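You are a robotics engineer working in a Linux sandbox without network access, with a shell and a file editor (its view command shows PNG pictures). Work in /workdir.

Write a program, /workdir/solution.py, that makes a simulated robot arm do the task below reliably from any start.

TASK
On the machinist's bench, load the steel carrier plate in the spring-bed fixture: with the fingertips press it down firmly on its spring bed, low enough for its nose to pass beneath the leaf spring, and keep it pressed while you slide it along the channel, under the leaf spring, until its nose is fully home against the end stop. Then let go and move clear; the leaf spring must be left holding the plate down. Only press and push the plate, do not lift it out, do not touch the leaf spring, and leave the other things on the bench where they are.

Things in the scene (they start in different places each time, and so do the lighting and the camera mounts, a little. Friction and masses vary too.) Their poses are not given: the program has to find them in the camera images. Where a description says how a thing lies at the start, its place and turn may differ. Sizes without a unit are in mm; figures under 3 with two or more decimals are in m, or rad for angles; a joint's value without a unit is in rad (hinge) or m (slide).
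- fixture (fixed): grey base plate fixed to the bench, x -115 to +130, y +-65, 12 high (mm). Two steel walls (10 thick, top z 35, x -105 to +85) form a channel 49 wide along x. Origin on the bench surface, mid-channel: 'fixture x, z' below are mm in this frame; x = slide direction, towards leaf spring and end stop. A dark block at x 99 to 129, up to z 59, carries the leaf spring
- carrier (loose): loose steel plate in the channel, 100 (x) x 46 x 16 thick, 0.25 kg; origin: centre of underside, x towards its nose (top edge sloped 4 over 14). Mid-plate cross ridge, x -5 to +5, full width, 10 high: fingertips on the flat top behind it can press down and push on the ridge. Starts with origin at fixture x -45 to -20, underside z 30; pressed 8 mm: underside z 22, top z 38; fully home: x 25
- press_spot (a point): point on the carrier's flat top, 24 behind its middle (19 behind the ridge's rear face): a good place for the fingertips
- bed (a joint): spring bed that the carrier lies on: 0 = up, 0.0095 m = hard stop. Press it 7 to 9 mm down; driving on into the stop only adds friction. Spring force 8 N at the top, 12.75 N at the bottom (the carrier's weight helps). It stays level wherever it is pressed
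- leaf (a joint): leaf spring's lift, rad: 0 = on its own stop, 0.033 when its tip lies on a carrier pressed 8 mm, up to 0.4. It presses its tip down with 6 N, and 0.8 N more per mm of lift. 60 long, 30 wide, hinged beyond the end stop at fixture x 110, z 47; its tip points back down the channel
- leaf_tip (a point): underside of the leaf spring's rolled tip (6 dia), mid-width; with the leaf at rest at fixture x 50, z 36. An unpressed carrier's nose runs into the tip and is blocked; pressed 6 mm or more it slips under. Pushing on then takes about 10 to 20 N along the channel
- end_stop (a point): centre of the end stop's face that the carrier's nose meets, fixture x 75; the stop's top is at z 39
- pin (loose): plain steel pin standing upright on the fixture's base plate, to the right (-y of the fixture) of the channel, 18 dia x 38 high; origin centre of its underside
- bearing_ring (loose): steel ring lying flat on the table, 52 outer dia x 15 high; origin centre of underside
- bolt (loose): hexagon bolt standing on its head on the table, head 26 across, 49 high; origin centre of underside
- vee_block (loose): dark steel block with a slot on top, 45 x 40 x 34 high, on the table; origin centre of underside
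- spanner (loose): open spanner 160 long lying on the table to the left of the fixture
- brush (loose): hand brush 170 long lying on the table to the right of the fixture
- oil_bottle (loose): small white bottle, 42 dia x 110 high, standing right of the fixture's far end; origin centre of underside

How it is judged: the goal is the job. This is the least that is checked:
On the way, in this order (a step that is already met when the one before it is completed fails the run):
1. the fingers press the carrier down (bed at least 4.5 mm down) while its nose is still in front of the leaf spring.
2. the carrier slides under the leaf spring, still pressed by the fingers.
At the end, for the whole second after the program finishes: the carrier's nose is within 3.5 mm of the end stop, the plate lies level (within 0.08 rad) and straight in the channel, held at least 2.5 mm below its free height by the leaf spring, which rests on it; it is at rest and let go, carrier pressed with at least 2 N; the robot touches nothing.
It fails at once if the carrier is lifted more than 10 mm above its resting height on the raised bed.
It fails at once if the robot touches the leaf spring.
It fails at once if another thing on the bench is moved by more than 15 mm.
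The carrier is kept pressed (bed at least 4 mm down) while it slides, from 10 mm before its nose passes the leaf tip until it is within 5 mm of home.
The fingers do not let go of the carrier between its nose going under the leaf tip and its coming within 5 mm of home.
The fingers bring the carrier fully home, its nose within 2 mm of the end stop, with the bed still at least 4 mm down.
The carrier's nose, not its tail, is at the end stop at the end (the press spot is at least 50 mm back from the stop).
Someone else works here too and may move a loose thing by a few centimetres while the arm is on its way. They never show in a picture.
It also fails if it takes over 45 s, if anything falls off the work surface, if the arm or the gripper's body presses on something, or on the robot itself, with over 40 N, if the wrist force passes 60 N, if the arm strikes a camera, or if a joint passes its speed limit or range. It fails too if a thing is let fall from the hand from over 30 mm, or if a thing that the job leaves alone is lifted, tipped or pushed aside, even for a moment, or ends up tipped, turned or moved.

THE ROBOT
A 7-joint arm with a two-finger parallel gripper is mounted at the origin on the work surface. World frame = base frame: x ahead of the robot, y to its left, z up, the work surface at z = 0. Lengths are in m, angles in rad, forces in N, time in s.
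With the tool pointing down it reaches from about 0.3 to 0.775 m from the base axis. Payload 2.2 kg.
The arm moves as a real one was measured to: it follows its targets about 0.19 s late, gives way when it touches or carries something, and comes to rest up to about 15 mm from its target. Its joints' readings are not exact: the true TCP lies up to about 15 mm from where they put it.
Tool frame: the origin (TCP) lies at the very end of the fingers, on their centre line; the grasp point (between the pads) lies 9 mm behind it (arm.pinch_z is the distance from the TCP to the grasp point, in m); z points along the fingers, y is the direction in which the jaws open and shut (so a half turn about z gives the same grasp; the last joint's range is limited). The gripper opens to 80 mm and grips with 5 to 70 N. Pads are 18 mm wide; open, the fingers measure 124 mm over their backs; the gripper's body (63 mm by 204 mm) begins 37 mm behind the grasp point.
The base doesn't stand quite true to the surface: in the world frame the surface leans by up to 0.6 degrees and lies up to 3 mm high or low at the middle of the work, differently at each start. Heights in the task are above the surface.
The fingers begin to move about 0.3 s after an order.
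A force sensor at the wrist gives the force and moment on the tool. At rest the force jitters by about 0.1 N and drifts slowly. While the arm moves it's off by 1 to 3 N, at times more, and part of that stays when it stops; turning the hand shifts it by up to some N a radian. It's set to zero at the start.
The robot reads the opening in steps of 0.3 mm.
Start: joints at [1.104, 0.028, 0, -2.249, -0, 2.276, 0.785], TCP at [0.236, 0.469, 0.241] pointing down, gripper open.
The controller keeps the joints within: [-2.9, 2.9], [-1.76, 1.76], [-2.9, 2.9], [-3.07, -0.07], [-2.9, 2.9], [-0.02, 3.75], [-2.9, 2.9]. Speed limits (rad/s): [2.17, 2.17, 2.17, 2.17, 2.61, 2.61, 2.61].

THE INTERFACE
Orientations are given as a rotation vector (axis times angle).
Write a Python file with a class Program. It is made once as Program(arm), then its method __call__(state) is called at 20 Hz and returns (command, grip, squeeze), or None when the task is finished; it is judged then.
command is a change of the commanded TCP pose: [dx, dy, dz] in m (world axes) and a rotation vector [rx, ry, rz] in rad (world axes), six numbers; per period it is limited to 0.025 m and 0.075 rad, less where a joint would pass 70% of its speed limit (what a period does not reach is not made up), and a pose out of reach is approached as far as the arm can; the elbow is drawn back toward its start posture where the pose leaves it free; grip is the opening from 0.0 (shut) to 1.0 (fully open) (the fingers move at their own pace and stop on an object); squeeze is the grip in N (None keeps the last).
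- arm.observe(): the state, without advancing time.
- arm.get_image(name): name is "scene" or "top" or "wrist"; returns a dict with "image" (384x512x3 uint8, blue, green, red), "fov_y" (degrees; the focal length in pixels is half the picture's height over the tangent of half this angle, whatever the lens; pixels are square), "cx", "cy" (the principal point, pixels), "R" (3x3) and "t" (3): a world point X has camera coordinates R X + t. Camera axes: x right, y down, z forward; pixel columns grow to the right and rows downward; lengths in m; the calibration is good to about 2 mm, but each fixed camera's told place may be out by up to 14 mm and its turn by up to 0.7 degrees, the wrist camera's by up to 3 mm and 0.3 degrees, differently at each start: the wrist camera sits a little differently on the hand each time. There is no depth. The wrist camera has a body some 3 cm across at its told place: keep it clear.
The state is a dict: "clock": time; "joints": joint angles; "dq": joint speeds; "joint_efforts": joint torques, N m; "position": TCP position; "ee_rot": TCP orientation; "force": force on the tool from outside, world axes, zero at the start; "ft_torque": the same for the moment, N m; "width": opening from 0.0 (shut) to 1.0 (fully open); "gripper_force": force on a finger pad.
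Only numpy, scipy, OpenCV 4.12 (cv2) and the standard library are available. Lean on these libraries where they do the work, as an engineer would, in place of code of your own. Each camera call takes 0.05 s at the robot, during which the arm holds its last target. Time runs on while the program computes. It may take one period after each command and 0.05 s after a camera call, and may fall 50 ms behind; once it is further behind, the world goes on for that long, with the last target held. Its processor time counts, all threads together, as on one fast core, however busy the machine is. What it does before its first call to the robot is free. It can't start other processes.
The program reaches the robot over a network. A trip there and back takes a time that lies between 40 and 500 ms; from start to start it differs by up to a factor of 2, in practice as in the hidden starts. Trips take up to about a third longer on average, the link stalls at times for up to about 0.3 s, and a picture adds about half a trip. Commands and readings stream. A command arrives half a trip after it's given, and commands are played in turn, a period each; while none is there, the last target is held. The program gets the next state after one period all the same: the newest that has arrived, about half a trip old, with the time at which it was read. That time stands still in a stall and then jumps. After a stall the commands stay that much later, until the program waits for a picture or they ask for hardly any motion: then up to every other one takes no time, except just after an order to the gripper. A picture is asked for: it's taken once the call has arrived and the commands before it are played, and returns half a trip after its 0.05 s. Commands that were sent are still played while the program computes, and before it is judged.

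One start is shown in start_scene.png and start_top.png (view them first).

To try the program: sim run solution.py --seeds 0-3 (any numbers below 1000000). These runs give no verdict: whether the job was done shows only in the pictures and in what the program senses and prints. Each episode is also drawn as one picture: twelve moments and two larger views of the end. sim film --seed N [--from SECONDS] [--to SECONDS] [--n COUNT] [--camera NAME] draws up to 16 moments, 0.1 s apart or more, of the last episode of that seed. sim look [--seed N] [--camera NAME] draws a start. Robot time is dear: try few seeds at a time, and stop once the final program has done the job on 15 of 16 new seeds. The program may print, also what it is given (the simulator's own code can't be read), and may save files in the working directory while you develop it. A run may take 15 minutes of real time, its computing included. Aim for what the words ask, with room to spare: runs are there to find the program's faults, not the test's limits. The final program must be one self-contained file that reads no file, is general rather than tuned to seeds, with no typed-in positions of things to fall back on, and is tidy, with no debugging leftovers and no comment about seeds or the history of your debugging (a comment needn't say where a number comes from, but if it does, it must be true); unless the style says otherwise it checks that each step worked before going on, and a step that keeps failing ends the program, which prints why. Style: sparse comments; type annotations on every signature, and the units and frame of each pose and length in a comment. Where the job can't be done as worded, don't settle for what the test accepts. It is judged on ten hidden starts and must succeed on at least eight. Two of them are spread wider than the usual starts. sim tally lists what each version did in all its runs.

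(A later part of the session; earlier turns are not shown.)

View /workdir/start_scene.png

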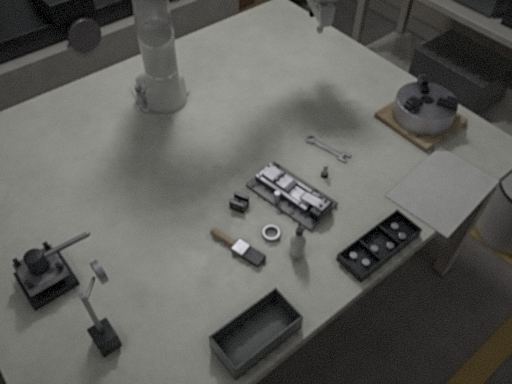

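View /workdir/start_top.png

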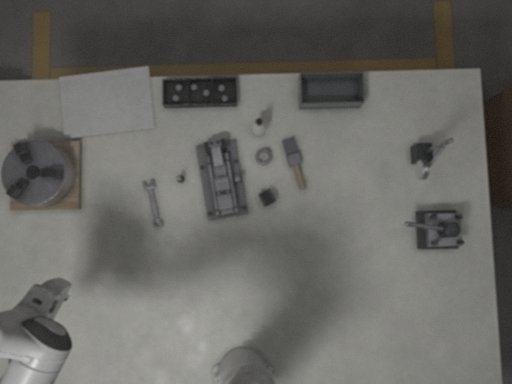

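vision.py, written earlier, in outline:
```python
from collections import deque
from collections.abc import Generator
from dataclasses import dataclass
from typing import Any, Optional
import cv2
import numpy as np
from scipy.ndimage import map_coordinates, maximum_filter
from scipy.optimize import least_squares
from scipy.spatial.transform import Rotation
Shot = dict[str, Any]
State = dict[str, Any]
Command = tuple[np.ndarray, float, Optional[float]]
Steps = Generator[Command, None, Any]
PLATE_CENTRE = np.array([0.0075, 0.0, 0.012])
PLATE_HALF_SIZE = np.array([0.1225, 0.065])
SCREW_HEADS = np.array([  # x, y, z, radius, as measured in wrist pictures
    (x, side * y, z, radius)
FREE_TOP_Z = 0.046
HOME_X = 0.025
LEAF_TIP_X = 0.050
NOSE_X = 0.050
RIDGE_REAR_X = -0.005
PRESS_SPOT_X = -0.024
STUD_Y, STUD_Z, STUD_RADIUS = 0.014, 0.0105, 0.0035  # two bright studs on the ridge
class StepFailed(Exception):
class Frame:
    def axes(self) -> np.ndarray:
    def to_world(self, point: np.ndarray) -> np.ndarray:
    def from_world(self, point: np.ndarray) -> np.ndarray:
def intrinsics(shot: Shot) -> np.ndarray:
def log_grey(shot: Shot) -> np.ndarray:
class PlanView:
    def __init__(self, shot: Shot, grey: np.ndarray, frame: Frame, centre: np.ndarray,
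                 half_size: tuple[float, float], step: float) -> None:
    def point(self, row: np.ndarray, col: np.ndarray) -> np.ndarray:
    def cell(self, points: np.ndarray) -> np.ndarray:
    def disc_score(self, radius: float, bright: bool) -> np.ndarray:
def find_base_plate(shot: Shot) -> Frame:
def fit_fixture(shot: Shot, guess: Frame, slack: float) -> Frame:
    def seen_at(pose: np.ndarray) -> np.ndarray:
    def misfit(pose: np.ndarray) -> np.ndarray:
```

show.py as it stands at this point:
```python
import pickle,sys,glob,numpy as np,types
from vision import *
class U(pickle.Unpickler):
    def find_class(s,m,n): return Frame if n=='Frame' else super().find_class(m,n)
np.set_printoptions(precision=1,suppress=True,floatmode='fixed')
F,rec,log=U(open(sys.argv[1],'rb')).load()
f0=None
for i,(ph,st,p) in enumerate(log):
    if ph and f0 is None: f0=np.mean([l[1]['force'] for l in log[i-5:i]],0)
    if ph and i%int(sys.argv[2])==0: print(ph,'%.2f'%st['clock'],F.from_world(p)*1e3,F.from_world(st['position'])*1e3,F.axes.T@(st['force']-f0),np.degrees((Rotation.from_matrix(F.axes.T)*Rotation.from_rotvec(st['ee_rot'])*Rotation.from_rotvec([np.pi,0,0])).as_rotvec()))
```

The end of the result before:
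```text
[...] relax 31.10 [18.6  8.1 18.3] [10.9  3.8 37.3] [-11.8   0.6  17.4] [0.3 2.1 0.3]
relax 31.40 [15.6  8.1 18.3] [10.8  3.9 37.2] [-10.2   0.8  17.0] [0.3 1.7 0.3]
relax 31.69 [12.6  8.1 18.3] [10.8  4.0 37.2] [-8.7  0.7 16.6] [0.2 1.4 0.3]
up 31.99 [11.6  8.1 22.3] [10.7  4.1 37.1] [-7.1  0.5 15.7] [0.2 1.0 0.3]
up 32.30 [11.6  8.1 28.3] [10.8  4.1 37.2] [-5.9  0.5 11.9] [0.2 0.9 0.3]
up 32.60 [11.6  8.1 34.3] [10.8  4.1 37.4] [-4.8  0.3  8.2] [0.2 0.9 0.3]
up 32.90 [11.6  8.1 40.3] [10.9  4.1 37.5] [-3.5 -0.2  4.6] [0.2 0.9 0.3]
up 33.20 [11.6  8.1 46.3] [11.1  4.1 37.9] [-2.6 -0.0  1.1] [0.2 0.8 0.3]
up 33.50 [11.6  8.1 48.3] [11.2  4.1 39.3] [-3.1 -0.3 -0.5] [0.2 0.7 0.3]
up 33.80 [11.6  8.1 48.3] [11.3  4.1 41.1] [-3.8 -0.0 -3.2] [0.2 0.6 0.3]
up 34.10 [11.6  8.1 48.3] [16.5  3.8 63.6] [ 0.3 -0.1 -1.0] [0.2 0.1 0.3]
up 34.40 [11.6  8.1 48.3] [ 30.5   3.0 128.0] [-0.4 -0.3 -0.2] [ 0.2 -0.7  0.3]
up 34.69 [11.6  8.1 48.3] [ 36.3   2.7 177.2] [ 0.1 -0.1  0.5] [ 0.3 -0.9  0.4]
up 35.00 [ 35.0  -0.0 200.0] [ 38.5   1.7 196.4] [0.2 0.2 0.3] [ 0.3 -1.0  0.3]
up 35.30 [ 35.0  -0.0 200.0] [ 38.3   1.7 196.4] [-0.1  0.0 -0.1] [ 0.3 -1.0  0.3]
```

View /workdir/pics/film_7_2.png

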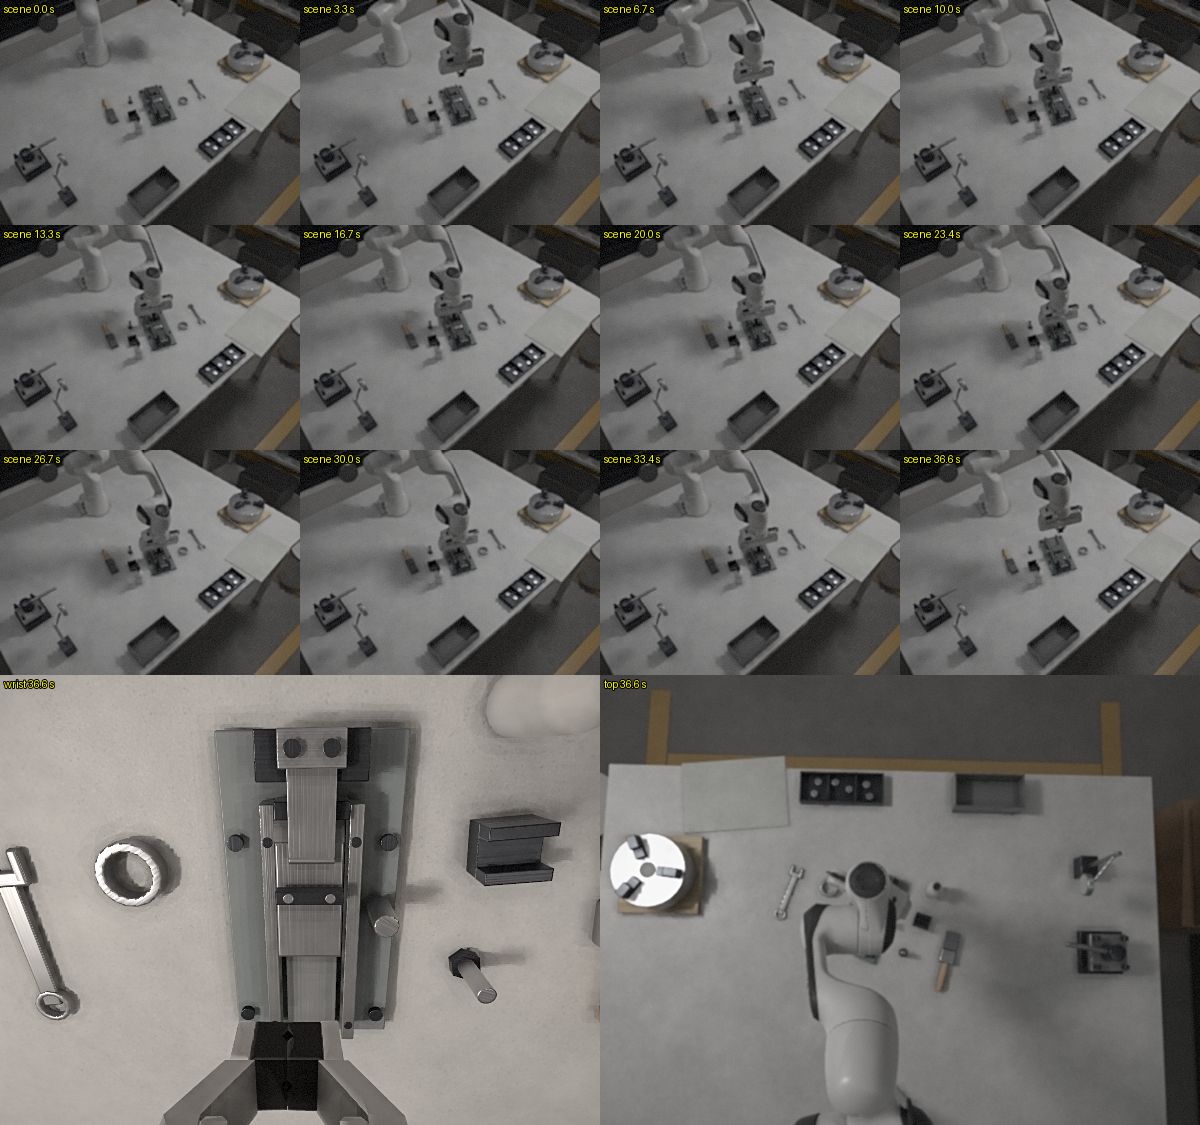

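```bash
cd /workdir; cat > v.py <<'E'
import pickle,sys,glob,numpy as np
from vision import *
class U(pickle.Unpickler):
    def find_class(s,m,n): return Frame if n=='Frame' else super().find_class(m,n)
np.set_printoptions(precision=1,suppress=True,floatmode='fixed')
rows=[]
for f in sorted(glob.glob('data/p2*')):
    F,rec,log=U(open(f,'rb')).load(); row=[]
    for k,d in((2,0),(3,0),(4,.0095),(6,.0095)):
        sh,st=rec[k][1:]; p=F.from_world(st['position']); print(p*1e3)
        if k>3: d=.046-p[2]
        try: c=find_carrier(sh,F,d)
        except StepFailed: pass
        im=sh['image'].copy(); R=Rotation.from_rotvec(st['ee_rot'])
        for q in([.009,.015,0],[.009,-.015,0],[.009,0,0]):
            u=intrinsics(sh)@(sh['R']@(st['position']+R.apply(q))+sh['t']); cv2.circle(im,tuple((u[:2]/u[2]).round().astype(int)),1,(0,0,255),-1)
        if k>2: row.append(im)
    rows.append(np.hstack(row))
cv2.imwrite('m.png',np.vstack(rows))
E
python3 v.py; sim film --seed 2 --from 20 --to 21.8 --n 12 --camera wrist
```

View /workdir/m.png

```text
[-17.7  -7.7 137.1]
  studs 0.8 0.26 [-31.5   1.0  56.5]
[-54.3  -1.1  69.2]
  studs 0.82 0.36 [-33.0   4.0  56.5]
[-55.2   4.4  39.0]
  studs 0.81 0.25 [-27.5   6.0  49.5]
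[12.5  4.5 40.8]
  studs 0.61 0.3 [26.5  3.0 51.3]
[-20.6  -6.4 137.5]
  studs 0.72 0.26 [-42.5   0.0  56.5]
[-65.9  -0.4  69.3]
  studs 0.77 0.46 [-42.0   4.0  56.5]
[-62.1   3.4  35.4]
  studs 0.72 0.29 [-36.5   4.0  45.9]
[11.4  3.3 38.2]
  studs 0.65 0.27 [27.0  2.5 48.7]
picture: /workdir/pics/part_0_2.png
```

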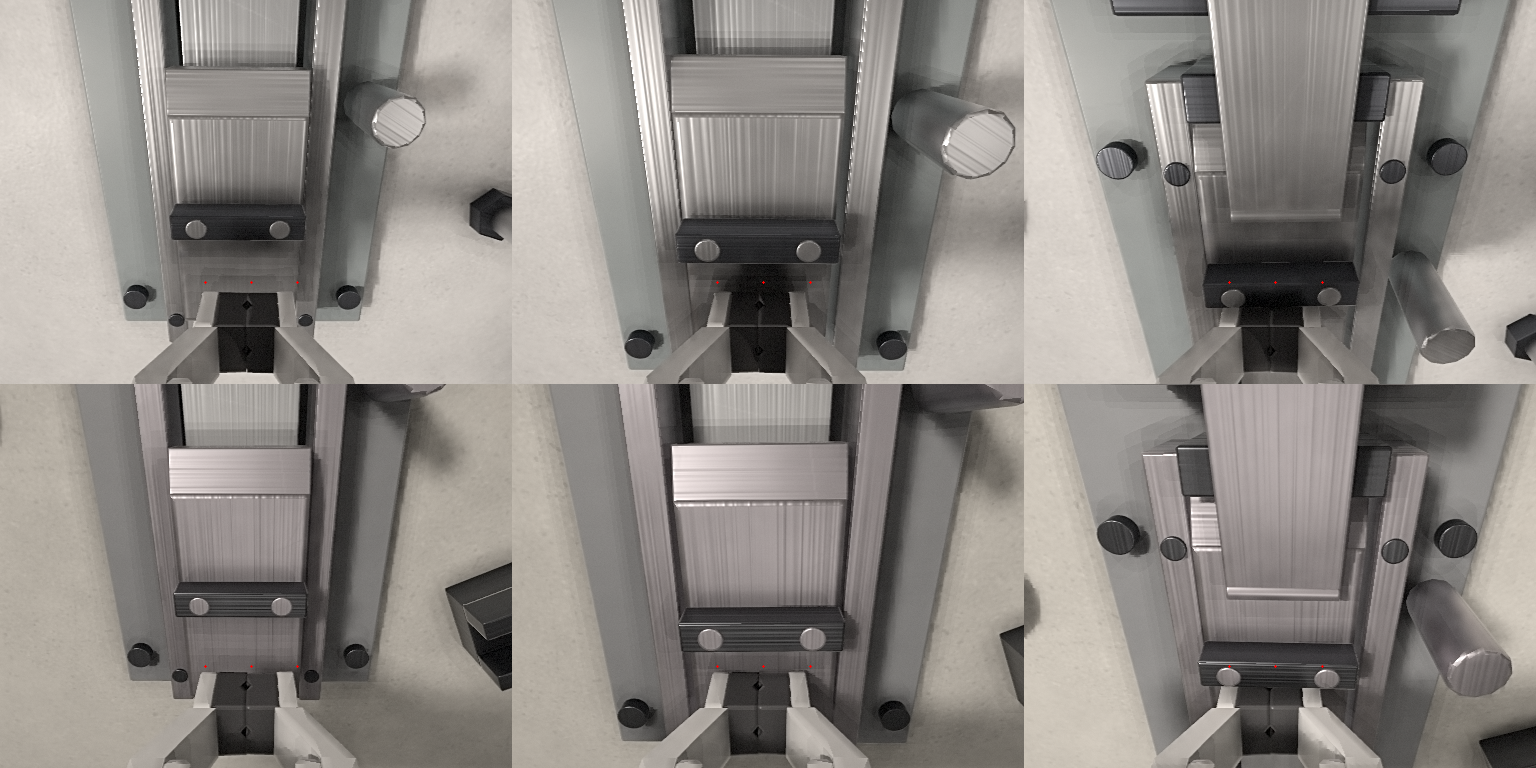

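```bash
cd /workdir; cat > solution.py <<'E'
"""Load the carrier plate into the spring-bed fixture: press it down, slide it home, let go.

Units are m, rad, N and s. "World" is the base frame as the joint readings give it; "fixture" has
its origin on the bench, mid-channel, x towards the end stop and z up.
"""
from collections import deque
from collections.abc import Generator
from dataclasses import dataclass
from typing import Any, Optional

import cv2
import numpy as np
from scipy.ndimage import map_coordinates, maximum_filter
from scipy.optimize import least_squares
from scipy.spatial.transform import Rotation

Shot = dict[str, Any]
State = dict[str, Any]
Command = tuple[np.ndarray, float, float]
Steps = Generator[Command, None, Any]

# Fixture geometry: m, fixture frame.
PLATE_CENTRE = np.array([0.0075, 0.0, 0.012])
PLATE_HALF_SIZE = np.array([0.1225, 0.065])
SCREW_HEADS = np.array([  # x, y, z, radius, estimated from wrist pictures
    (x, side * y, z, radius)
    for x, y, z, radius in [(0.060, 0.0295, 0.0355, 0.0035), (-0.0915, 0.0295, 0.0355, 0.0035),
                            (0.0555, 0.055, 0.017, 0.006), (-0.095, 0.055, 0.017, 0.006),
                            (0.119, 0.011, 0.059, 0.0055)]
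    for side in (1, -1)])
FREE_TOP_Z = 0.046  # the carrier's flat top on the raised bed
HELD_DEPTH = 0.0065  # how far down the leaf spring alone holds it
HOME_X = 0.025
LEAF_TIP_X = 0.050
SURVEY_POINTS = np.array([[0.035, 0.0, 0.23], [0.035, 0.03, 0.25], [0.035, -0.03, 0.25]])  # TCP

# Carrier geometry: m, from the middle of its flat top, along the fixture's axes.
NOSE_X = 0.050
PRESS_SPOT_X = -0.024
AT_RIDGE_X = -0.014  # the TCP when the fingers touch the ridge's rear face
STUD_Y, STUD_Z, STUD_RADIUS = 0.014, 0.0105, 0.0035  # two bright studs on the ridge

PERIOD = 0.05  # s
ARM_STIFFNESS = 600.0  # N/m at the TCP, roughly
PRESS_DEPTH = 0.008  # m
SLIDE_SPEED = 0.025  # m/s
SQUEEZE = 40.0  # N
TOUCH_FORCE = 3.5  # N, less than the bed's preload
PRESS_FORCE_RANGE = (6.0, 13.0)  # N
SIDE_FORCE_LIMIT = 3.0  # N
HOME_FORCE, JAM_FORCE = 22.0, 36.0  # N along the channel
ATTEMPTS = 3
LATEST_ATTEMPT = 28.0  # s


class StepFailed(Exception):
    """A step did not do what it should have."""


@dataclass
class Frame:
    """A level frame: origin in m and heading in rad, both in the world frame."""
    origin: np.ndarray
    yaw: float

    @property
    def axes(self) -> np.ndarray:
        return Rotation.from_rotvec([0.0, 0.0, self.yaw]).as_matrix()

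    def to_world(self, point: np.ndarray) -> np.ndarray:
        return self.origin + self.axes @ point

    def from_world(self, point: np.ndarray) -> np.ndarray:
        return self.axes.T @ (point - self.origin)


def intrinsics(shot: Shot) -> np.ndarray:
    focal = shot["image"].shape[0] / 2 / np.tan(np.radians(shot["fov_y"]) / 2)
    return np.array([[focal, 0, shot["cx"]], [0, focal, shot["cy"]], [0, 0, 1]])


def log_grey(shot: Shot) -> np.ndarray:
    return np.log(cv2.cvtColor(shot["image"], cv2.COLOR_BGR2GRAY).astype(np.float32) + 8)


class PlanView:
    """A picture resampled on a level plane: columns along the frame's x, rows along its y.

    centre (in the frame), half_size (along its x and y) and step (one cell) are in m.
    """

    def __init__(self, shot: Shot, grey: np.ndarray, frame: Frame, centre: np.ndarray,
                 half_size: tuple[float, float], step: float) -> None:
        half = np.round(np.array(half_size) / step).astype(int)
        self.step = step
        self.corner = centre - np.append(half * step, 0.0)
        self.camera = frame.from_world(-shot["R"].T @ shot["t"])
        to_frame = np.column_stack([[step, 0, 0], [0, step, 0], self.corner - self.camera])
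        plan = cv2.warpPerspective(grey, intrinsics(shot) @ shot["R"] @ frame.axes @ to_frame,
                                   tuple(2 * half + 1), borderMode=cv2.BORDER_REPLICATE,
                                   flags=cv2.INTER_LINEAR | cv2.WARP_INVERSE_MAP)
        plan = cv2.GaussianBlur(plan, (0, 0), 1.0)
        self.grad_x = cv2.Sobel(plan, -1, 1, 0, scale=1 / 8)
        self.grad_y = cv2.Sobel(plan, -1, 0, 1, scale=1 / 8)

    def point(self, row: int, col: int) -> np.ndarray:
        """Where a cell lies: m, in the frame."""
        return self.corner + self.step * np.array([col, row, 0])

    def cell(self, points: np.ndarray) -> np.ndarray:
        """Row and column at which points (m, in the frame) appear."""
        rays = points - self.camera
        on_plane = self.camera + rays * (self.corner[2] - self.camera[2]) / rays[..., 2:]
        return (on_plane - self.corner)[..., [1, 0]] / self.step

    def disc_score(self, radius: float, bright: bool) -> np.ndarray:
        """Up to 1 at the centre of a disc of this radius (m), mostly for the roundness of its rim."""
        cells = radius / self.step
        reach = int(cells) + 3
        y, x = np.mgrid[-reach:reach + 1, -reach:reach + 1]
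        ring = np.exp(-0.5 * (np.hypot(x, y) - cells) ** 2)
        ring /= ring.sum()
        bearing = np.arctan2(y, x)
        size, direction = cv2.cartToPolar(self.grad_x, self.grad_y)
        weight = size / (size + 0.015)
        score = np.zeros_like(size)
        for harmonic, share in ((1, -0.35 if bright else 0.35), (2, 0.65)):
            for wave in (np.cos, np.sin):
                score += share * cv2.filter2D(weight * wave(harmonic * direction), -1,
                                              ring * wave(harmonic * bearing))
        return score


def find_base_plate(shot: Shot) -> Frame:
    """Rough fixture frame from the plate's dark outline in the top camera, heading outwards."""
    grey = log_grey(shot)
    step, edge_cap = 0.004, 0.06  # m; log brightness per cell
    workspace_centre = np.array([0.45, 0.0, PLATE_CENTRE[2]])  # m, world
    half_x, half_y = np.round(PLATE_HALF_SIZE / step).astype(int)
    best_score, best = edge_cap / 2, None
    for yaw in np.radians(np.arange(-90, 90, 3)):
        turned = Frame(np.zeros(3), yaw)
        view = PlanView(shot, grey, turned, turned.from_world(workspace_centre), (0.64, 0.64), step)
        ends = cv2.blur(np.clip(view.grad_x, -edge_cap, edge_cap), (1, 2 * half_y - 1))
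        flanks = cv2.blur(np.clip(view.grad_y, -edge_cap, edge_cap), (2 * half_x - 1, 1))
        edges = np.stack([np.roll(ends, -half_x, 1), -np.roll(ends, half_x, 1),
                          np.roll(flanks, -half_y, 0), -np.roll(flanks, half_y, 0)])
        score = (edges.min(axis=0) + edges.mean(axis=0)) / 2
        for row, col in np.argwhere(score > best_score):
            origin = turned.to_world(view.point(row, col) - PLATE_CENTRE)
            if score[row, col] > best_score and 0.3 < np.linalg.norm(origin) < 0.78:
                best_score, best = score[row, col], Frame(origin, yaw)
    if best is None:
        raise StepFailed("the top camera shows no fixture within reach")
    return best


def fit_fixture(shot: Shot, guess: Frame) -> Frame:
    """Fixture frame from its screw heads in a wrist picture, within 50 mm of the guess."""
    grey = log_grey(shot)
    heads, radii = SCREW_HEADS[:, :3], SCREW_HEADS[:, 3]
    views = [PlanView(shot, grey, guess, head, (0.07, 0.07), 0.0006) for head in heads]
    scores = [view.disc_score(radius, bright=False) for view, radius in zip(views, radii)]

    def seen_at(pose: np.ndarray) -> np.ndarray:
        """Each head's cell for a pose (shift in m, rotation vector in rad) in the guessed frame."""
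        moved = Rotation.from_rotvec(pose[3:]).apply(heads) + pose[:3]
        return np.array([view.cell(head) for view, head in zip(views, moved)])

    # The heads vote on a grid of level poses.
    across, heights = np.linspace(-0.05, 0.05, 41), np.linspace(-0.02, 0.02, 9)
    shifts = np.stack(np.meshgrid(across, across, heights), axis=-1).reshape(-1, 3)
    turns = np.outer(np.linspace(-0.1, 0.1, 11), [0, 0, 1])
    votes = np.zeros((len(turns), len(shifts)))
    for view, score, head in zip(views, scores, heads):
        cells = view.cell(Rotation.from_rotvec(turns).apply(head)[:, None] + shifts)
        votes += map_coordinates(maximum_filter(score, 5), np.moveaxis(cells, -1, 0), order=0)
    turn, shift = np.unravel_index(votes.argmax(), votes.shape)
    pose = np.concatenate([shifts[shift], turns[turn]])

    window = np.mgrid[-6:7, -6:7].reshape(2, -1)
    peaks, clear = [], []
    for score, cell in zip(scores, np.round(seen_at(pose))):
        nearby = map_coordinates(score, cell[:, None] + window, order=0)
        peaks.append(cell + window[:, nearby.argmax()])
        clear.append(nearby.max() > 0.35)

    def misfit(pose: np.ndarray) -> np.ndarray:
        """Cells off for each clear head, then degrees out of level; pose as in seen_at."""
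        return np.concatenate([(seen_at(pose) - peaks)[clear].ravel(), np.degrees(pose[3:5])])

    pose = least_squares(misfit, pose, loss="soft_l1", x_scale=0.01).x
    matched = np.count_nonzero(np.linalg.norm(seen_at(pose) - peaks, axis=1)[clear] < 2.5)
    if matched < 6:
        raise StepFailed(f"only {matched} of the fixture's screws match the wrist picture")
    # The fitted tilt is noisy, so the frame is levelled about the middle of the slide.
    pivot = np.array([-0.02, 0.0, FREE_TOP_Z])  # m, fixture
    seen_pivot = guess.to_world(Rotation.from_rotvec(pose[3:]).apply(pivot) + pose[:3])
    yaw = guess.yaw + pose[5]
    return Frame(Frame(seen_pivot, yaw).to_world(-pivot), yaw)


def find_carrier(shot: Shot, fixture: Frame, tcp: np.ndarray, depth: float = 0.0) -> np.ndarray:
    """Middle of the carrier's top, from its studs; it and tcp are in m, fixture frame.

    depth (m) is how far down the bed is taken to be.
    """
    centre = np.array([-0.015, 0.0, FREE_TOP_Z - depth + STUD_Z])
    view = PlanView(shot, log_grey(shot), fixture, centre, (0.06, 0.032), 0.0005)
    studs = maximum_filter(view.disc_score(STUD_RADIUS, bright=True), (2, 1))
    offset = round(STUD_Y / view.step)
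    pair = np.minimum(studs[2 * offset:], studs[:-2 * offset])
    behind_fingers = view.cell(tcp - [AT_RIDGE_X / 2, 0.0, 0.0])[1]
    pair[:, :max(0, int(behind_fingers))] = 0.0
    row, col = np.unravel_index(pair.argmax(), pair.shape)
    if pair[row, col] < 0.45:
        raise StepFailed("the carrier's ridge is not to be seen in the channel")
    carrier = view.point(row + offset, col) - [0.0, 0.0, STUD_Z]
    if depth == 0.0 and carrier[0] + NOSE_X > LEAF_TIP_X + 0.005:
        return find_carrier(shot, fixture, tcp, HELD_DEPTH)
    return carrier


class Program:
    def __init__(self, arm: Any) -> None:
        self.arm = arm
        self.state: State = arm.observe()
        self.fresh = True
        self.target = np.array(self.state["position"])  # commanded TCP: m, world
        self.attitude = Rotation.from_rotvec(self.state["ee_rot"])  # commanded, world
        self.fixture = Frame(np.zeros(3), 0.0)
        self.force_zero = np.zeros(3)  # N, world
        self.forces: deque[np.ndarray] = deque(maxlen=3)  # N, world
        self.in_flight: deque[np.ndarray] = deque(maxlen=6)  # moves not yet seen: m, world
        self.steps = self.run()

    def __call__(self, state: State) -> Optional[Command]:
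        self.fresh = state["clock"] > self.state["clock"]
        self.state = state
        self.forces.append(np.array(state["force"]))
        return next(self.steps, None)

    @property
    def tcp(self) -> np.ndarray:
        """m, fixture frame."""
        return self.fixture.from_world(self.state["position"])

    @property
    def force(self) -> np.ndarray:
        """Force on the fingers: N, fixture axes."""
        return self.fixture.axes.T @ (np.median(self.forces, axis=0) - self.force_zero)

    def command(self, move: np.ndarray, turn: np.ndarray = np.zeros(3)) -> Command:
        """One period with the fingers shut: move in m and turn in rad, world axes."""
        self.target = self.target + move
        self.attitude = Rotation.from_rotvec(turn) * self.attitude
        self.in_flight.append(move)
        return np.concatenate([move, turn]), 0.0, SQUEEZE

    def servo(self, error: np.ndarray, speed: float) -> Command:
        """One period of closing an error (m, fixture axes) at up to speed (m/s) on each axis."""
        if not self.fresh:
            return self.command(np.zeros(3))
        remaining = error - self.fixture.axes.T @ np.sum(self.in_flight, axis=0)
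        move = np.clip(0.25 * remaining, -speed * PERIOD, speed * PERIOD)
        return self.command(self.fixture.axes @ move)

    def pause(self, seconds: float) -> Steps:
        for _ in range(round(seconds / PERIOD)):
            yield self.command(np.zeros(3))

    def glide(self, point: np.ndarray, least_time: float) -> Steps:
        """Take the target smoothly to point (m, fixture), fingers down and camera ahead."""
        move = self.fixture.to_world(point) - self.target
        attitude = Rotation.from_euler("xz", [np.pi, self.fixture.yaw])
        turn = (attitude * self.attitude.inv()).as_rotvec()
        seconds = max(least_time, np.linalg.norm(move) / 0.22, np.linalg.norm(turn) / 0.7)
        phase = np.linspace(0.0, np.pi, round(seconds / PERIOD) + 1)
        for share in -np.diff(np.cos(phase)) / 2:
            yield self.command(share * move, share * turn)

    def creep(self, point: np.ndarray) -> Steps:
        """Bring the measured TCP to point (m, fixture), stopping early on a touch from below."""
        for _ in range(round(3.0 / PERIOD)):
            error = point - self.tcp
            if np.all(np.abs(error) < [0.0012, 0.002, 0.0012]) or self.force[2] > TOUCH_FORCE:
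                return
            yield self.servo(error, 0.025)
        if np.linalg.norm(point - self.tcp) > 0.004:
            raise StepFailed("the fingers did not reach their place behind the ridge")

    def survey(self) -> Steps:
        """Refine the fixture frame from above; gives the carrier's top (m, fixture)."""
        for point in SURVEY_POINTS:
            yield from self.glide(point, 1.0)
            yield from self.pause(0.5)
            shot = self.arm.get_image("wrist")
            try:
                self.fixture = fit_fixture(shot, self.fixture)
                return find_carrier(shot, self.fixture, self.tcp)
            except StepFailed as failure:
                reason = failure
        raise reason

    def hover(self, carrier: np.ndarray) -> Steps:
        """Stop just above the press spot and measure the carrier again (m, fixture)."""
        for _ in range(3):
            yield from self.glide(carrier + [PRESS_SPOT_X, 0.0, 0.026], 1.3)
            yield from self.pause(0.5)
            expected = carrier
            carrier = find_carrier(self.arm.get_image("wrist"), self.fixture, self.tcp)
            if abs(carrier[0] - expected[0]) < 0.008:
                self.force_zero = np.mean(self.forces, axis=0)
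                return carrier
        raise StepFailed("the carrier does not stay where it was seen")

    def touch_down(self, carrier: np.ndarray) -> Steps:
        """Set the fingers on the carrier (m, fixture) against its ridge; gives the TCP there."""
        yield from self.creep(carrier + [PRESS_SPOT_X, 0.0, 0.006])
        seat = carrier + [AT_RIDGE_X + 0.002, 0.0, 0.005]
        yield from self.creep(seat)
        while self.force[2] < TOUCH_FORCE:
            if self.tcp[2] < carrier[2] - 0.010:
                raise StepFailed("the fingers did not meet the carrier")
            yield self.servo(np.append((seat - self.tcp)[:2], -0.01), 0.018)
        if self.tcp[2] > carrier[2] + 0.007:
            raise StepFailed("the fingers landed on the ridge")
        return self.tcp

    def pressing_error(self, contact: np.ndarray) -> np.ndarray:
        """Error (m, fixture axes) from the pressed line below contact, bounded by the force limits."""
        error = contact - [0.0, 0.0, PRESS_DEPTH] - self.tcp
        least = [-np.inf, -SIDE_FORCE_LIMIT, PRESS_FORCE_RANGE[0]]
        most = [np.inf, SIDE_FORCE_LIMIT, PRESS_FORCE_RANGE[1]]
        return np.clip(error, (self.force - most) / ARM_STIFFNESS, (self.force - least) / ARM_STIFFNESS)

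    def press(self, contact: np.ndarray) -> Steps:
        """Press the bed down from contact (the TCP at first touch: m, fixture)."""
        for _ in range(round(4.0 / PERIOD)):
            deep = contact[2] - self.tcp[2] > PRESS_DEPTH - 0.0007
            if self.force[2] > (PRESS_FORCE_RANGE[0] if deep else PRESS_FORCE_RANGE[1] - 1.0):
                return
            yield self.servo(self.pressing_error(contact) * [1.0, 1.0, 1.5], 0.025)
        raise StepFailed("the bed did not go down")

    def slide_home(self, contact: np.ndarray) -> Steps:
        """Push along the channel, pressed below contact (m, fixture), until the end stop holds."""
        trail: deque[float] = deque(maxlen=10)
        for _ in range(round(10.0 / PERIOD)):
            trail.append(self.tcp[0])
            push, to_go = -self.force[0], HOME_X + AT_RIDGE_X - self.tcp[0]
            if push > HOME_FORCE and to_go < 0.008 and trail[-1] - trail[0] < 0.001:
                return
            if push > JAM_FORCE:
                raise StepFailed(f"the carrier jammed {to_go * 1000:.0f} mm short of home")
            if to_go < -0.012:
                raise StepFailed("the fingers passed home without meeting the end stop")
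            yield self.servo(np.append(0.02, self.pressing_error(contact)[1:]), SLIDE_SPEED)
        raise StepFailed("the carrier did not get home in time")

    def let_go(self) -> Steps:
        """Take the push off first, so that the rising fingers do not drag the ridge up."""
        x, y, z = self.tcp
        pressed_z = self.fixture.from_world(self.target)[2]
        yield from self.glide(np.array([x - 0.005, y, pressed_z]), 1.0)
        yield from self.glide(np.array([x - 0.011, y, z + 0.035]), 1.3)

    def load(self, carrier: np.ndarray) -> Steps:
        """One attempt on the carrier last seen at this point (m, fixture)."""
        carrier = yield from self.hover(carrier)
        try:
            contact = yield from self.touch_down(carrier)
            yield from self.press(contact)
            yield from self.slide_home(contact)
        except StepFailed:
            yield from self.let_go()
            raise
        yield from self.let_go()

    def run(self) -> Steps:
        try:
            self.fixture = find_base_plate(self.arm.get_image("top"))
            carrier = yield from self.survey()
            for _ in range(ATTEMPTS):
                try:
                    yield from self.load(carrier)
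                except StepFailed as failure:
                    print(f"Attempt failed: {failure}.")
                carrier = yield from self.survey()
                gap = HOME_X - carrier[0]
                if gap < 0.002:
                    print(f"Loaded: the nose is seen {gap * 1000:+.1f} mm from the end stop.")
                    return
                if self.state["clock"] > LATEST_ATTEMPT:
                    break
            raise StepFailed(f"the carrier is still {gap * 1000:.0f} mm short of home")
        except StepFailed as failure:
            print(f"Stopped: {failure}.")
E
cat > devtail.py <<'E'

import pickle, time
_P=Program
class _Arm:
    def __init__(s,a): s.a=a; s.rec=[]
    def observe(s): return s.a.observe()
    def get_image(s,n):
        im=s.a.get_image(n); s.rec.append((n,im,s.a.observe())); return im
class Program(_P):
    def __init__(s,arm):
        super().__init__(_Arm(arm)); s.log=[]; s.F=None; s.tag=int(time.time()*1000)%100000000
    def __call__(s,st):
        c=super().__call__(st); g=s.steps; ph=[]
        while g is not None and c is not None: ph.append(g.gi_code.co_name); g=g.gi_yieldfrom
        ph=ph[2] if len(ph)>2 and ph[1]=='load' and ph[2]!='hover' else ''
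        if ph and s.F is None: s.F=s.fixture
        s.log.append((ph,st,s.target.copy()))
        if c is None:
            print(s.tag); pickle.dump((s.F,s.arm.rec,s.log),open(f'/workdir/data/r_{s.tag}.pkl','wb'))
        return c
E
cat solution.py devtail.py > dev.py; sim run dev.py --seeds 4-5; for f in data/r_*; do python3 show.py $f 4; done
```

```text
seed 4: ran (20.32 s, 1.51 s of it while the program computed)
  peaks (forces smoothed over 0.04 s; joint_speed as a share of its limit): {'wrist_N': 28.01, 'joint_speed': 0.23}
  printed:
    Loaded: the nose is seen +0.5 mm from the end stop.
    20374103
seed 5: ran (20.69 s, 1.6 s of it while the program computed)
  peaks (forces smoothed over 0.04 s; joint_speed as a share of its limit): {'wrist_N': 27.92, 'joint_speed': 0.25}
  printed:
    Loaded: the nose is seen +0.5 mm from the end stop.
    20374088
seed 4 drawn, picture: /workdir/pics/film_9_4.png
seed 5 drawn, picture: /workdir/pics/film_9_5.png
2 run
touch_down 6.12 [-70.3   4.3  68.2] [-67.9  -1.7  72.3] [0.2 0.1 0.2] [-0.5  0.8  1.0]
touch_down 6.33 [-71.1   8.1  63.2] [-68.2   0.1  72.2] [-0.3  0.1  0.3] [-0.4  0.7  1.0]
touch_down 6.53 [-71.6   8.9  58.2] [-69.9   5.3  69.5] [0.1 0.4 0.0] [-0.3  0.6  1.0]
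touch_down 6.72 [-71.2   9.5  53.4] [-71.4   7.5  64.1] [-0.1 -0.1  0.4] [-0.3  0.6  1.0]
touch_down 6.92 [-70.8  10.2  51.1] [-72.2   7.2  58.8] [-0.1  0.2 -0.2] [-0.3  0.6  0.9]
touch_down 7.12 [-69.9  11.0  50.3] [-73.0   7.2  54.8] [-0.2 -0.0  0.2] [-0.3  0.7  0.9]
touch_down 7.33 [-68.9  11.4  49.9] [-73.5   7.8  53.3] [-0.1  0.1  0.2] [-0.3  0.7  0.8]
touch_down 7.53 [-68.1  11.6  49.4] [-73.1   8.4  53.1] [-0.3  0.0  0.2] [-0.2  0.7  0.7]
touch_down 7.72 [-66.6  11.7  48.8] [-72.0   8.8  52.9] [-0.2 -0.0 -0.2] [-0.1  0.7  0.7]
touch_down 7.92 [-61.6  11.7  48.2] [-71.4   9.0  52.4] [-0.3  0.0 -0.1] [-0.1  0.7  0.6]
touch_down 8.12 [-58.1  11.5  47.9] [-67.9   9.3  52.1] [-0.1  0.3 -0.1] [0.0 0.6 0.5]
touch_down 8.32 [-56.9  11.4  47.6] [-63.0   9.4  51.6] [-0.1  0.4  0.3] [0.1 0.4 0.3]
touch_down 8.53 [-56.3  11.2  47.8] [-60.9   9.4  50.8] [-0.7  0.2  1.8] [0.1 0.3 0.3]
touch_down 8.72 [-55.9  11.0  46.9] [-60.1   9.4  50.9] [-0.3  0.4  0.4] [0.1 0.3 0.3]
touch_down 8.93 [-55.7  10.9  43.3] [-59.6   9.3  50.8] [-0.7  0.2  1.6] [0.1 0.3 0.4]
touch_down 9.12 [-55.7  10.8  39.7] [-59.0   9.3  50.7] [-1.0  0.3  3.8] [0.2 0.3 0.4]
press 9.32 [-55.9  10.9  34.7] [-58.5   9.3  50.4] [-0.8  0.5  5.4] [0.2 0.3 0.5]
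press 9.53 [-56.0  10.8  31.7] [-58.5   9.3  48.1] [-1.4 -0.1  6.2] [0.2 0.3 0.5]
press 9.72 [-56.1  10.8  30.6] [-58.5   9.4  45.2] [-1.5  0.2  7.4] [0.2 0.3 0.5]
press 9.93 [-56.3  10.7  29.7] [-58.3   9.5  44.3] [-1.6  0.3  8.0] [0.2 0.2 0.5]
press 10.12 [-56.7  10.6  28.8] [-58.0   9.5  44.0] [-1.6  0.0  7.9] [0.2 0.2 0.5]
press 10.32 [-57.0  10.6  28.5] [-58.0   9.5  43.5] [-1.4  0.2  8.3] [0.2 0.1 0.5]
slide_home 10.53 [-52.0  10.5  28.4] [-58.0   9.5  43.1] [-1.7 -0.0  8.5] [0.2 0.1 0.5]
slide_home 10.72 [-47.0  10.3  28.1] [-56.2   9.6  43.4] [-1.6  0.2  8.4] [ 0.2 -0.0  0.5]
slide_home 10.93 [-42.0  10.2  27.7] [-51.0   9.7  43.6] [-2.3  0.0  8.3] [ 0.3 -0.3  0.4]
slide_home 11.12 [-37.0  10.0  27.6] [-45.5   9.7  43.1] [-1.6  0.1  8.1] [ 0.4 -0.6  0.3]
slide_home 11.32 [-32.0   9.8  27.5] [-40.0   9.8  42.9] [-1.6  0.1  8.5] [ 0.4 -0.9  0.2]
slide_home 11.53 [-27.0   9.6  27.5] [-34.5   9.9  42.9] [-2.1  0.2  8.4] [ 0.5 -1.2  0.1]
slide_home 11.72 [-22.0   9.3  27.5] [-29.1  10.0  42.8] [-2.1  0.2  8.7] [ 0.6 -1.5 -0.0]
slide_home 11.93 [-17.0   9.0  27.5] [-24.0  10.0  42.7] [-1.8  0.3  8.7] [ 0.6 -1.6 -0.1]
slide_home 12.12 [-12.0   8.8  27.4] [-19.0   9.8  42.9] [-1.5  0.2  8.8] [ 0.6 -1.6 -0.3]
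slide_home 12.32 [-7.0  8.7 27.3] [-14.0   9.7  43.0] [-2.3  0.1  8.8] [ 0.6 -1.6 -0.4]
slide_home 12.53 [-2.0  8.6 27.4] [-9.9  9.5 42.3] [-2.2 -0.0  7.9] [ 0.5 -1.5 -0.5]
slide_home 12.72 [ 3.0  8.5 28.0] [-6.2  9.4 41.4] [-4.2 -0.2 11.5] [ 0.5 -1.3 -0.5]
slide_home 12.93 [ 8.0  8.5 28.5] [-5.7  9.3 41.5] [-6.2 -0.2  9.3] [ 0.3 -0.8 -0.6]
slide_home 13.12 [13.0  8.6 29.0] [-2.6  9.1 41.5] [-4.7 -0.1  7.1] [ 0.3 -0.7 -0.6]
slide_home 13.32 [18.0  8.8 29.5] [ 4.4  8.9 41.5] [-3.8 -0.2  7.0] [ 0.3 -0.9 -0.8]
slide_home 13.53 [23.0  9.0 29.9] [ 6.7  8.7 41.6] [-7.4 -0.8  8.1] [ 0.2 -0.4 -0.7]
slide_home 13.72 [28.0  9.3 30.3] [ 6.9  8.6 41.7] [-9.8 -1.3  9.1] [ 0.1  0.0 -0.6]
slide_home 13.93 [33.0  9.7 30.7] [ 6.9  8.5 41.8] [-12.5  -1.3  10.1] [-0.0  0.5 -0.6]
slide_home 14.12 [38.0 10.0 31.0] [ 7.0  8.4 41.9] [-15.2  -1.9  10.8] [-0.1  1.1 -0.6]
slide_home 14.32 [43.0 10.5 31.3] [ 7.1  8.2 42.0] [-17.5  -2.3  11.8] [-0.2  1.7 -0.5]
slide_home 14.53 [48.0 10.8 31.5] [ 7.2  8.1 42.1] [-20.0  -2.7  12.5] [-0.4  2.2 -0.5]
let_go 14.72 [51.4 10.7 31.7] [ 7.3  7.9 42.2] [-22.6  -3.0  13.4] [-0.5  2.8 -0.5]
let_go 14.93 [44.5 10.3 31.7] [ 7.4  7.7 42.3] [-24.3  -3.4  14.1] [-0.6  3.3 -0.4]
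let_go 15.12 [30.9  9.5 31.7] [ 7.3  7.7 42.3] [-23.9  -3.6  14.1] [-0.6  3.4 -0.4]
let_go 15.26 [15.8  8.7 31.7] [ 7.1  7.7 42.2] [-19.2  -2.9  14.0] [-0.6  3.4 -0.4]
let_go 15.53 [ 5.0  8.0 31.7] [ 6.8  7.8 41.9] [-13.3  -1.8  13.7] [-0.5  2.9 -0.3]
let_go 15.72 [ 2.3  7.9 31.9] [ 6.6  8.0 41.5] [-6.4 -0.8 11.3] [-0.2  1.8 -0.2]
let_go 15.93 [ 1.8  7.9 35.7] [ 6.4  8.2 41.4] [-3.3  0.0 10.1] [ 0.1  0.8 -0.2]
let_go 16.12 [ 0.7  7.9 43.9] [ 6.4  8.2 41.4] [-2.4  0.3  8.2] [ 0.1  0.5 -0.1]
let_go 16.32 [-0.7  7.9 54.5] [ 6.4  8.2 41.6] [-0.8  0.3  3.3] [ 0.1  0.5 -0.1]
let_go 16.52 [-2.1  7.9 65.0] [ 6.4  8.3 43.2] [0.0 0.3 0.6] [ 0.1  0.4 -0.1]
let_go 16.72 [-3.2  7.9 73.2] [ 6.5  8.3 48.7] [-0.2  0.3 -0.1] [ 0.3  0.0 -0.1]
let_go 16.93 [-3.7  7.9 77.1] [ 6.6  8.7 58.9] [0.1 0.2 0.3] [ 0.5 -0.6 -0.1]
touch_down 6.40 [-55.9   2.5  69.5] [-55.1  -0.1  72.2] [ 0.1 -0.3  0.3] [-0.5  0.8 -0.6]
touch_down 6.60 [-56.5   5.7  64.5] [-55.3   0.9  72.1] [-0.0 -0.1  0.3] [-0.3  0.8 -0.5]
touch_down 6.80 [-56.5   6.0  59.5] [-56.6   4.8  70.3] [-0.2  0.3  0.2] [-0.2  0.7 -0.1]
touch_down 7.00 [-56.2   6.7  54.5] [-57.6   6.0  65.2] [ 0.2 -0.2 -0.1] [-0.1  0.8 -0.0]
touch_down 7.20 [-55.7   7.4  51.7] [-58.2   5.7  59.7] [ 0.1 -0.1  0.1] [-0.1  0.8 -0.0]
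touch_down 7.40 [-54.9   8.1  50.7] [-58.9   5.8  55.5] [0.1 0.2 0.0] [-0.0  0.8  0.1]
touch_down 7.60 [-54.0   8.7  50.0] [-59.2   6.0  53.9] [-0.0  0.2 -0.1] [-0.0  0.9  0.2]
touch_down 7.80 [-53.2   9.2  49.4] [-59.0   6.2  53.5] [ 0.0  0.2 -0.2] [-0.0  0.8  0.4]
touch_down 8.00 [-51.6   9.5  48.7] [-58.1   6.6  53.2] [-0.2  0.3 -0.1] [0.0 0.8 0.5]
touch_down 8.20 [-46.6   9.7  48.0] [-57.3   7.0  52.6] [-0.1  0.2 -0.3] [-0.0  0.8  0.5]
touch_down 8.40 [-43.4   9.7  47.6] [-53.4   7.3  52.2] [-0.5  0.2 -0.2] [0.1 0.6 0.5]
touch_down 8.60 [-42.4   9.8  47.4] [-48.6   7.3  51.5] [-0.0 -0.3 -0.3] [0.1 0.4 0.5]
touch_down 8.80 [-41.9   9.7  47.3] [-46.5   7.6  51.4] [-0.4 -0.1  1.2] [0.2 0.3 0.5]
touch_down 9.00 [-41.5   9.6  44.5] [-46.0   7.7  51.4] [-0.5 -0.5  1.0] [0.2 0.3 0.5]
touch_down 9.20 [-41.3   9.5  40.9] [-45.6   7.8  51.3] [-1.1 -0.3  3.3] [0.2 0.3 0.5]
press 9.40 [-41.5   9.5  36.2] [-45.0   7.9  51.2] [-1.2 -0.5  4.5] [0.2 0.2 0.5]
press 9.60 [-41.6   9.5  32.5] [-44.9   7.9  49.5] [-1.0 -0.4  5.5] [0.2 0.4 0.5]
press 9.80 [-41.8   9.5  30.9] [-44.9   7.9  46.7] [-1.3 -0.6  6.7] [0.1 0.4 0.5]
press 10.00 [-41.9   9.4  29.6] [-44.9   7.9  45.4] [-1.6 -0.7  7.3] [0.1 0.4 0.5]
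press 10.19 [-42.1   9.4  28.7] [-44.9   7.9  45.0] [-1.8 -0.5  7.4] [0.1 0.4 0.5]
press 10.40 [-42.2   9.4  28.1] [-44.9   7.9  44.3] [-1.9 -0.2  7.9] [0.1 0.4 0.5]
slide_home 10.59 [-41.1   9.4  27.8] [-44.9   7.9  43.9] [-2.0 -0.7  8.0] [0.1 0.4 0.5]
slide_home 10.80 [-36.1   9.3  27.7] [-44.8   7.9  43.8] [-1.9 -0.6  8.1] [0.1 0.4 0.5]
slide_home 11.00 [-31.1   9.1  27.2] [-41.2   8.3  44.2] [-1.8  0.0  7.8] [0.2 0.1 0.5]
slide_home 11.20 [-26.1   8.9  27.0] [-35.7   8.4  43.9] [-1.9 -0.3  7.8] [ 0.3 -0.2  0.3]
slide_home 11.40 [-21.1   8.7  26.9] [-30.1   8.4  43.5] [-2.2 -0.0  8.1] [ 0.4 -0.5  0.2]
slide_home 11.60 [-16.1   8.4  26.9] [-24.5   8.5  43.4] [-2.0 -0.4  8.0] [ 0.4 -0.8  0.1]
slide_home 11.80 [-11.1   8.3  26.9] [-19.0   8.4  43.3] [-1.8 -0.3  8.4] [ 0.5 -1.1  0.0]
slide_home 12.00 [-6.1  8.1 26.9] [-13.7   8.2  43.2] [-1.8 -0.6  8.5] [ 0.6 -1.3 -0.1]
slide_home 12.20 [-1.1  8.0 27.1] [-9.4  8.1 42.8] [-2.4 -0.1  7.7] [ 0.5 -1.3 -0.2]
slide_home 12.40 [ 3.9  8.0 27.8] [-5.7  7.9 41.8] [-2.9 -0.6  8.0] [ 0.5 -1.1 -0.3]
slide_home 12.60 [ 8.9  8.0 28.3] [-5.1  7.8 41.8] [-6.3 -0.7  8.3] [ 0.3 -0.5 -0.3]
slide_home 12.80 [13.9  8.1 28.9] [-2.6  7.7 41.8] [-4.5 -1.2  6.5] [ 0.3 -0.3 -0.4]
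slide_home 13.00 [18.9  8.2 29.5] [ 4.6  7.5 41.9] [-4.2 -0.7  7.3] [ 0.3 -0.6 -0.6]
slide_home 13.20 [23.9  8.4 30.1] [ 8.3  7.4 41.8] [-9.4 -1.4 13.4] [ 0.2 -0.3 -0.6]
slide_home 13.40 [28.9  8.6 30.6] [ 8.4  7.3 42.0] [-9.8 -1.8  8.9] [ 0.0  0.3 -0.6]
slide_home 13.60 [33.9  8.9 31.1] [ 8.5  7.2 42.1] [-12.4  -2.1   9.3] [-0.1  0.8 -0.6]
slide_home 13.80 [38.9  9.2 31.5] [ 8.6  7.1 42.2] [-14.8  -2.5   9.8] [-0.2  1.4 -0.5]
slide_home 14.00 [43.9  9.4 31.9] [ 8.7  6.9 42.3] [-17.5  -2.9  10.6] [-0.4  2.0 -0.5]
slide_home 14.20 [48.9  9.1 32.2] [ 8.8  6.8 42.4] [-20.0  -3.8  11.2] [-0.5  2.6 -0.5]
slide_home 14.40 [53.9  8.8 32.5] [ 8.8  6.6 42.6] [-22.5  -3.6  11.6] [-0.7  3.2 -0.4]
let_go 14.60 [49.1  8.5 32.5] [ 8.9  6.5 42.7] [-25.0  -3.9  12.6] [-0.8  3.8 -0.4]
let_go 14.80 [36.6  8.0 32.5] [ 8.8  6.5 42.7] [-24.2  -4.2  12.7] [-0.8  3.9 -0.4]
let_go 14.99 [21.1  7.3 32.5] [ 8.5  6.5 42.5] [-18.6  -3.1  12.6] [-0.8  4.0 -0.4]
let_go 15.20 [ 8.6  6.8 32.5] [ 8.3  6.6 42.2] [-11.1  -2.4  11.6] [-0.6  3.3 -0.3]
let_go 15.40 [ 3.8  6.6 32.5] [ 8.0  6.9 41.7] [-4.6 -1.1  9.3] [-0.2  1.7 -0.2]
let_go 15.60 [ 3.5  6.6 35.0] [ 7.9  7.1 41.7] [-2.6 -0.3  8.4] [ 0.1  0.9 -0.1]
let_go 15.80 [ 2.5  6.6 42.2] [ 7.9  7.1 41.8] [-1.7 -0.0  6.0] [ 0.1  0.7 -0.1]
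let_go 16.00 [ 1.2  6.6 52.3] [ 7.9  7.1 42.1] [-0.6 -0.1  2.3] [ 0.1  0.7 -0.1]
let_go 16.20 [-0.2  6.6 63.0] [ 7.8  7.1 45.0] [-0.7 -0.3 -0.4] [ 0.2  0.5 -0.1]
let_go 16.40 [-1.4  6.6 71.9] [ 8.0  7.4 52.7] [-0.1 -0.1  0.1] [ 0.4  0.0 -0.0]
let_go 16.60 [-2.1  6.6 76.9] [ 8.2  8.1 62.8] [ 0.4 -0.4 -0.1] [ 0.6 -0.6 -0.0]
```

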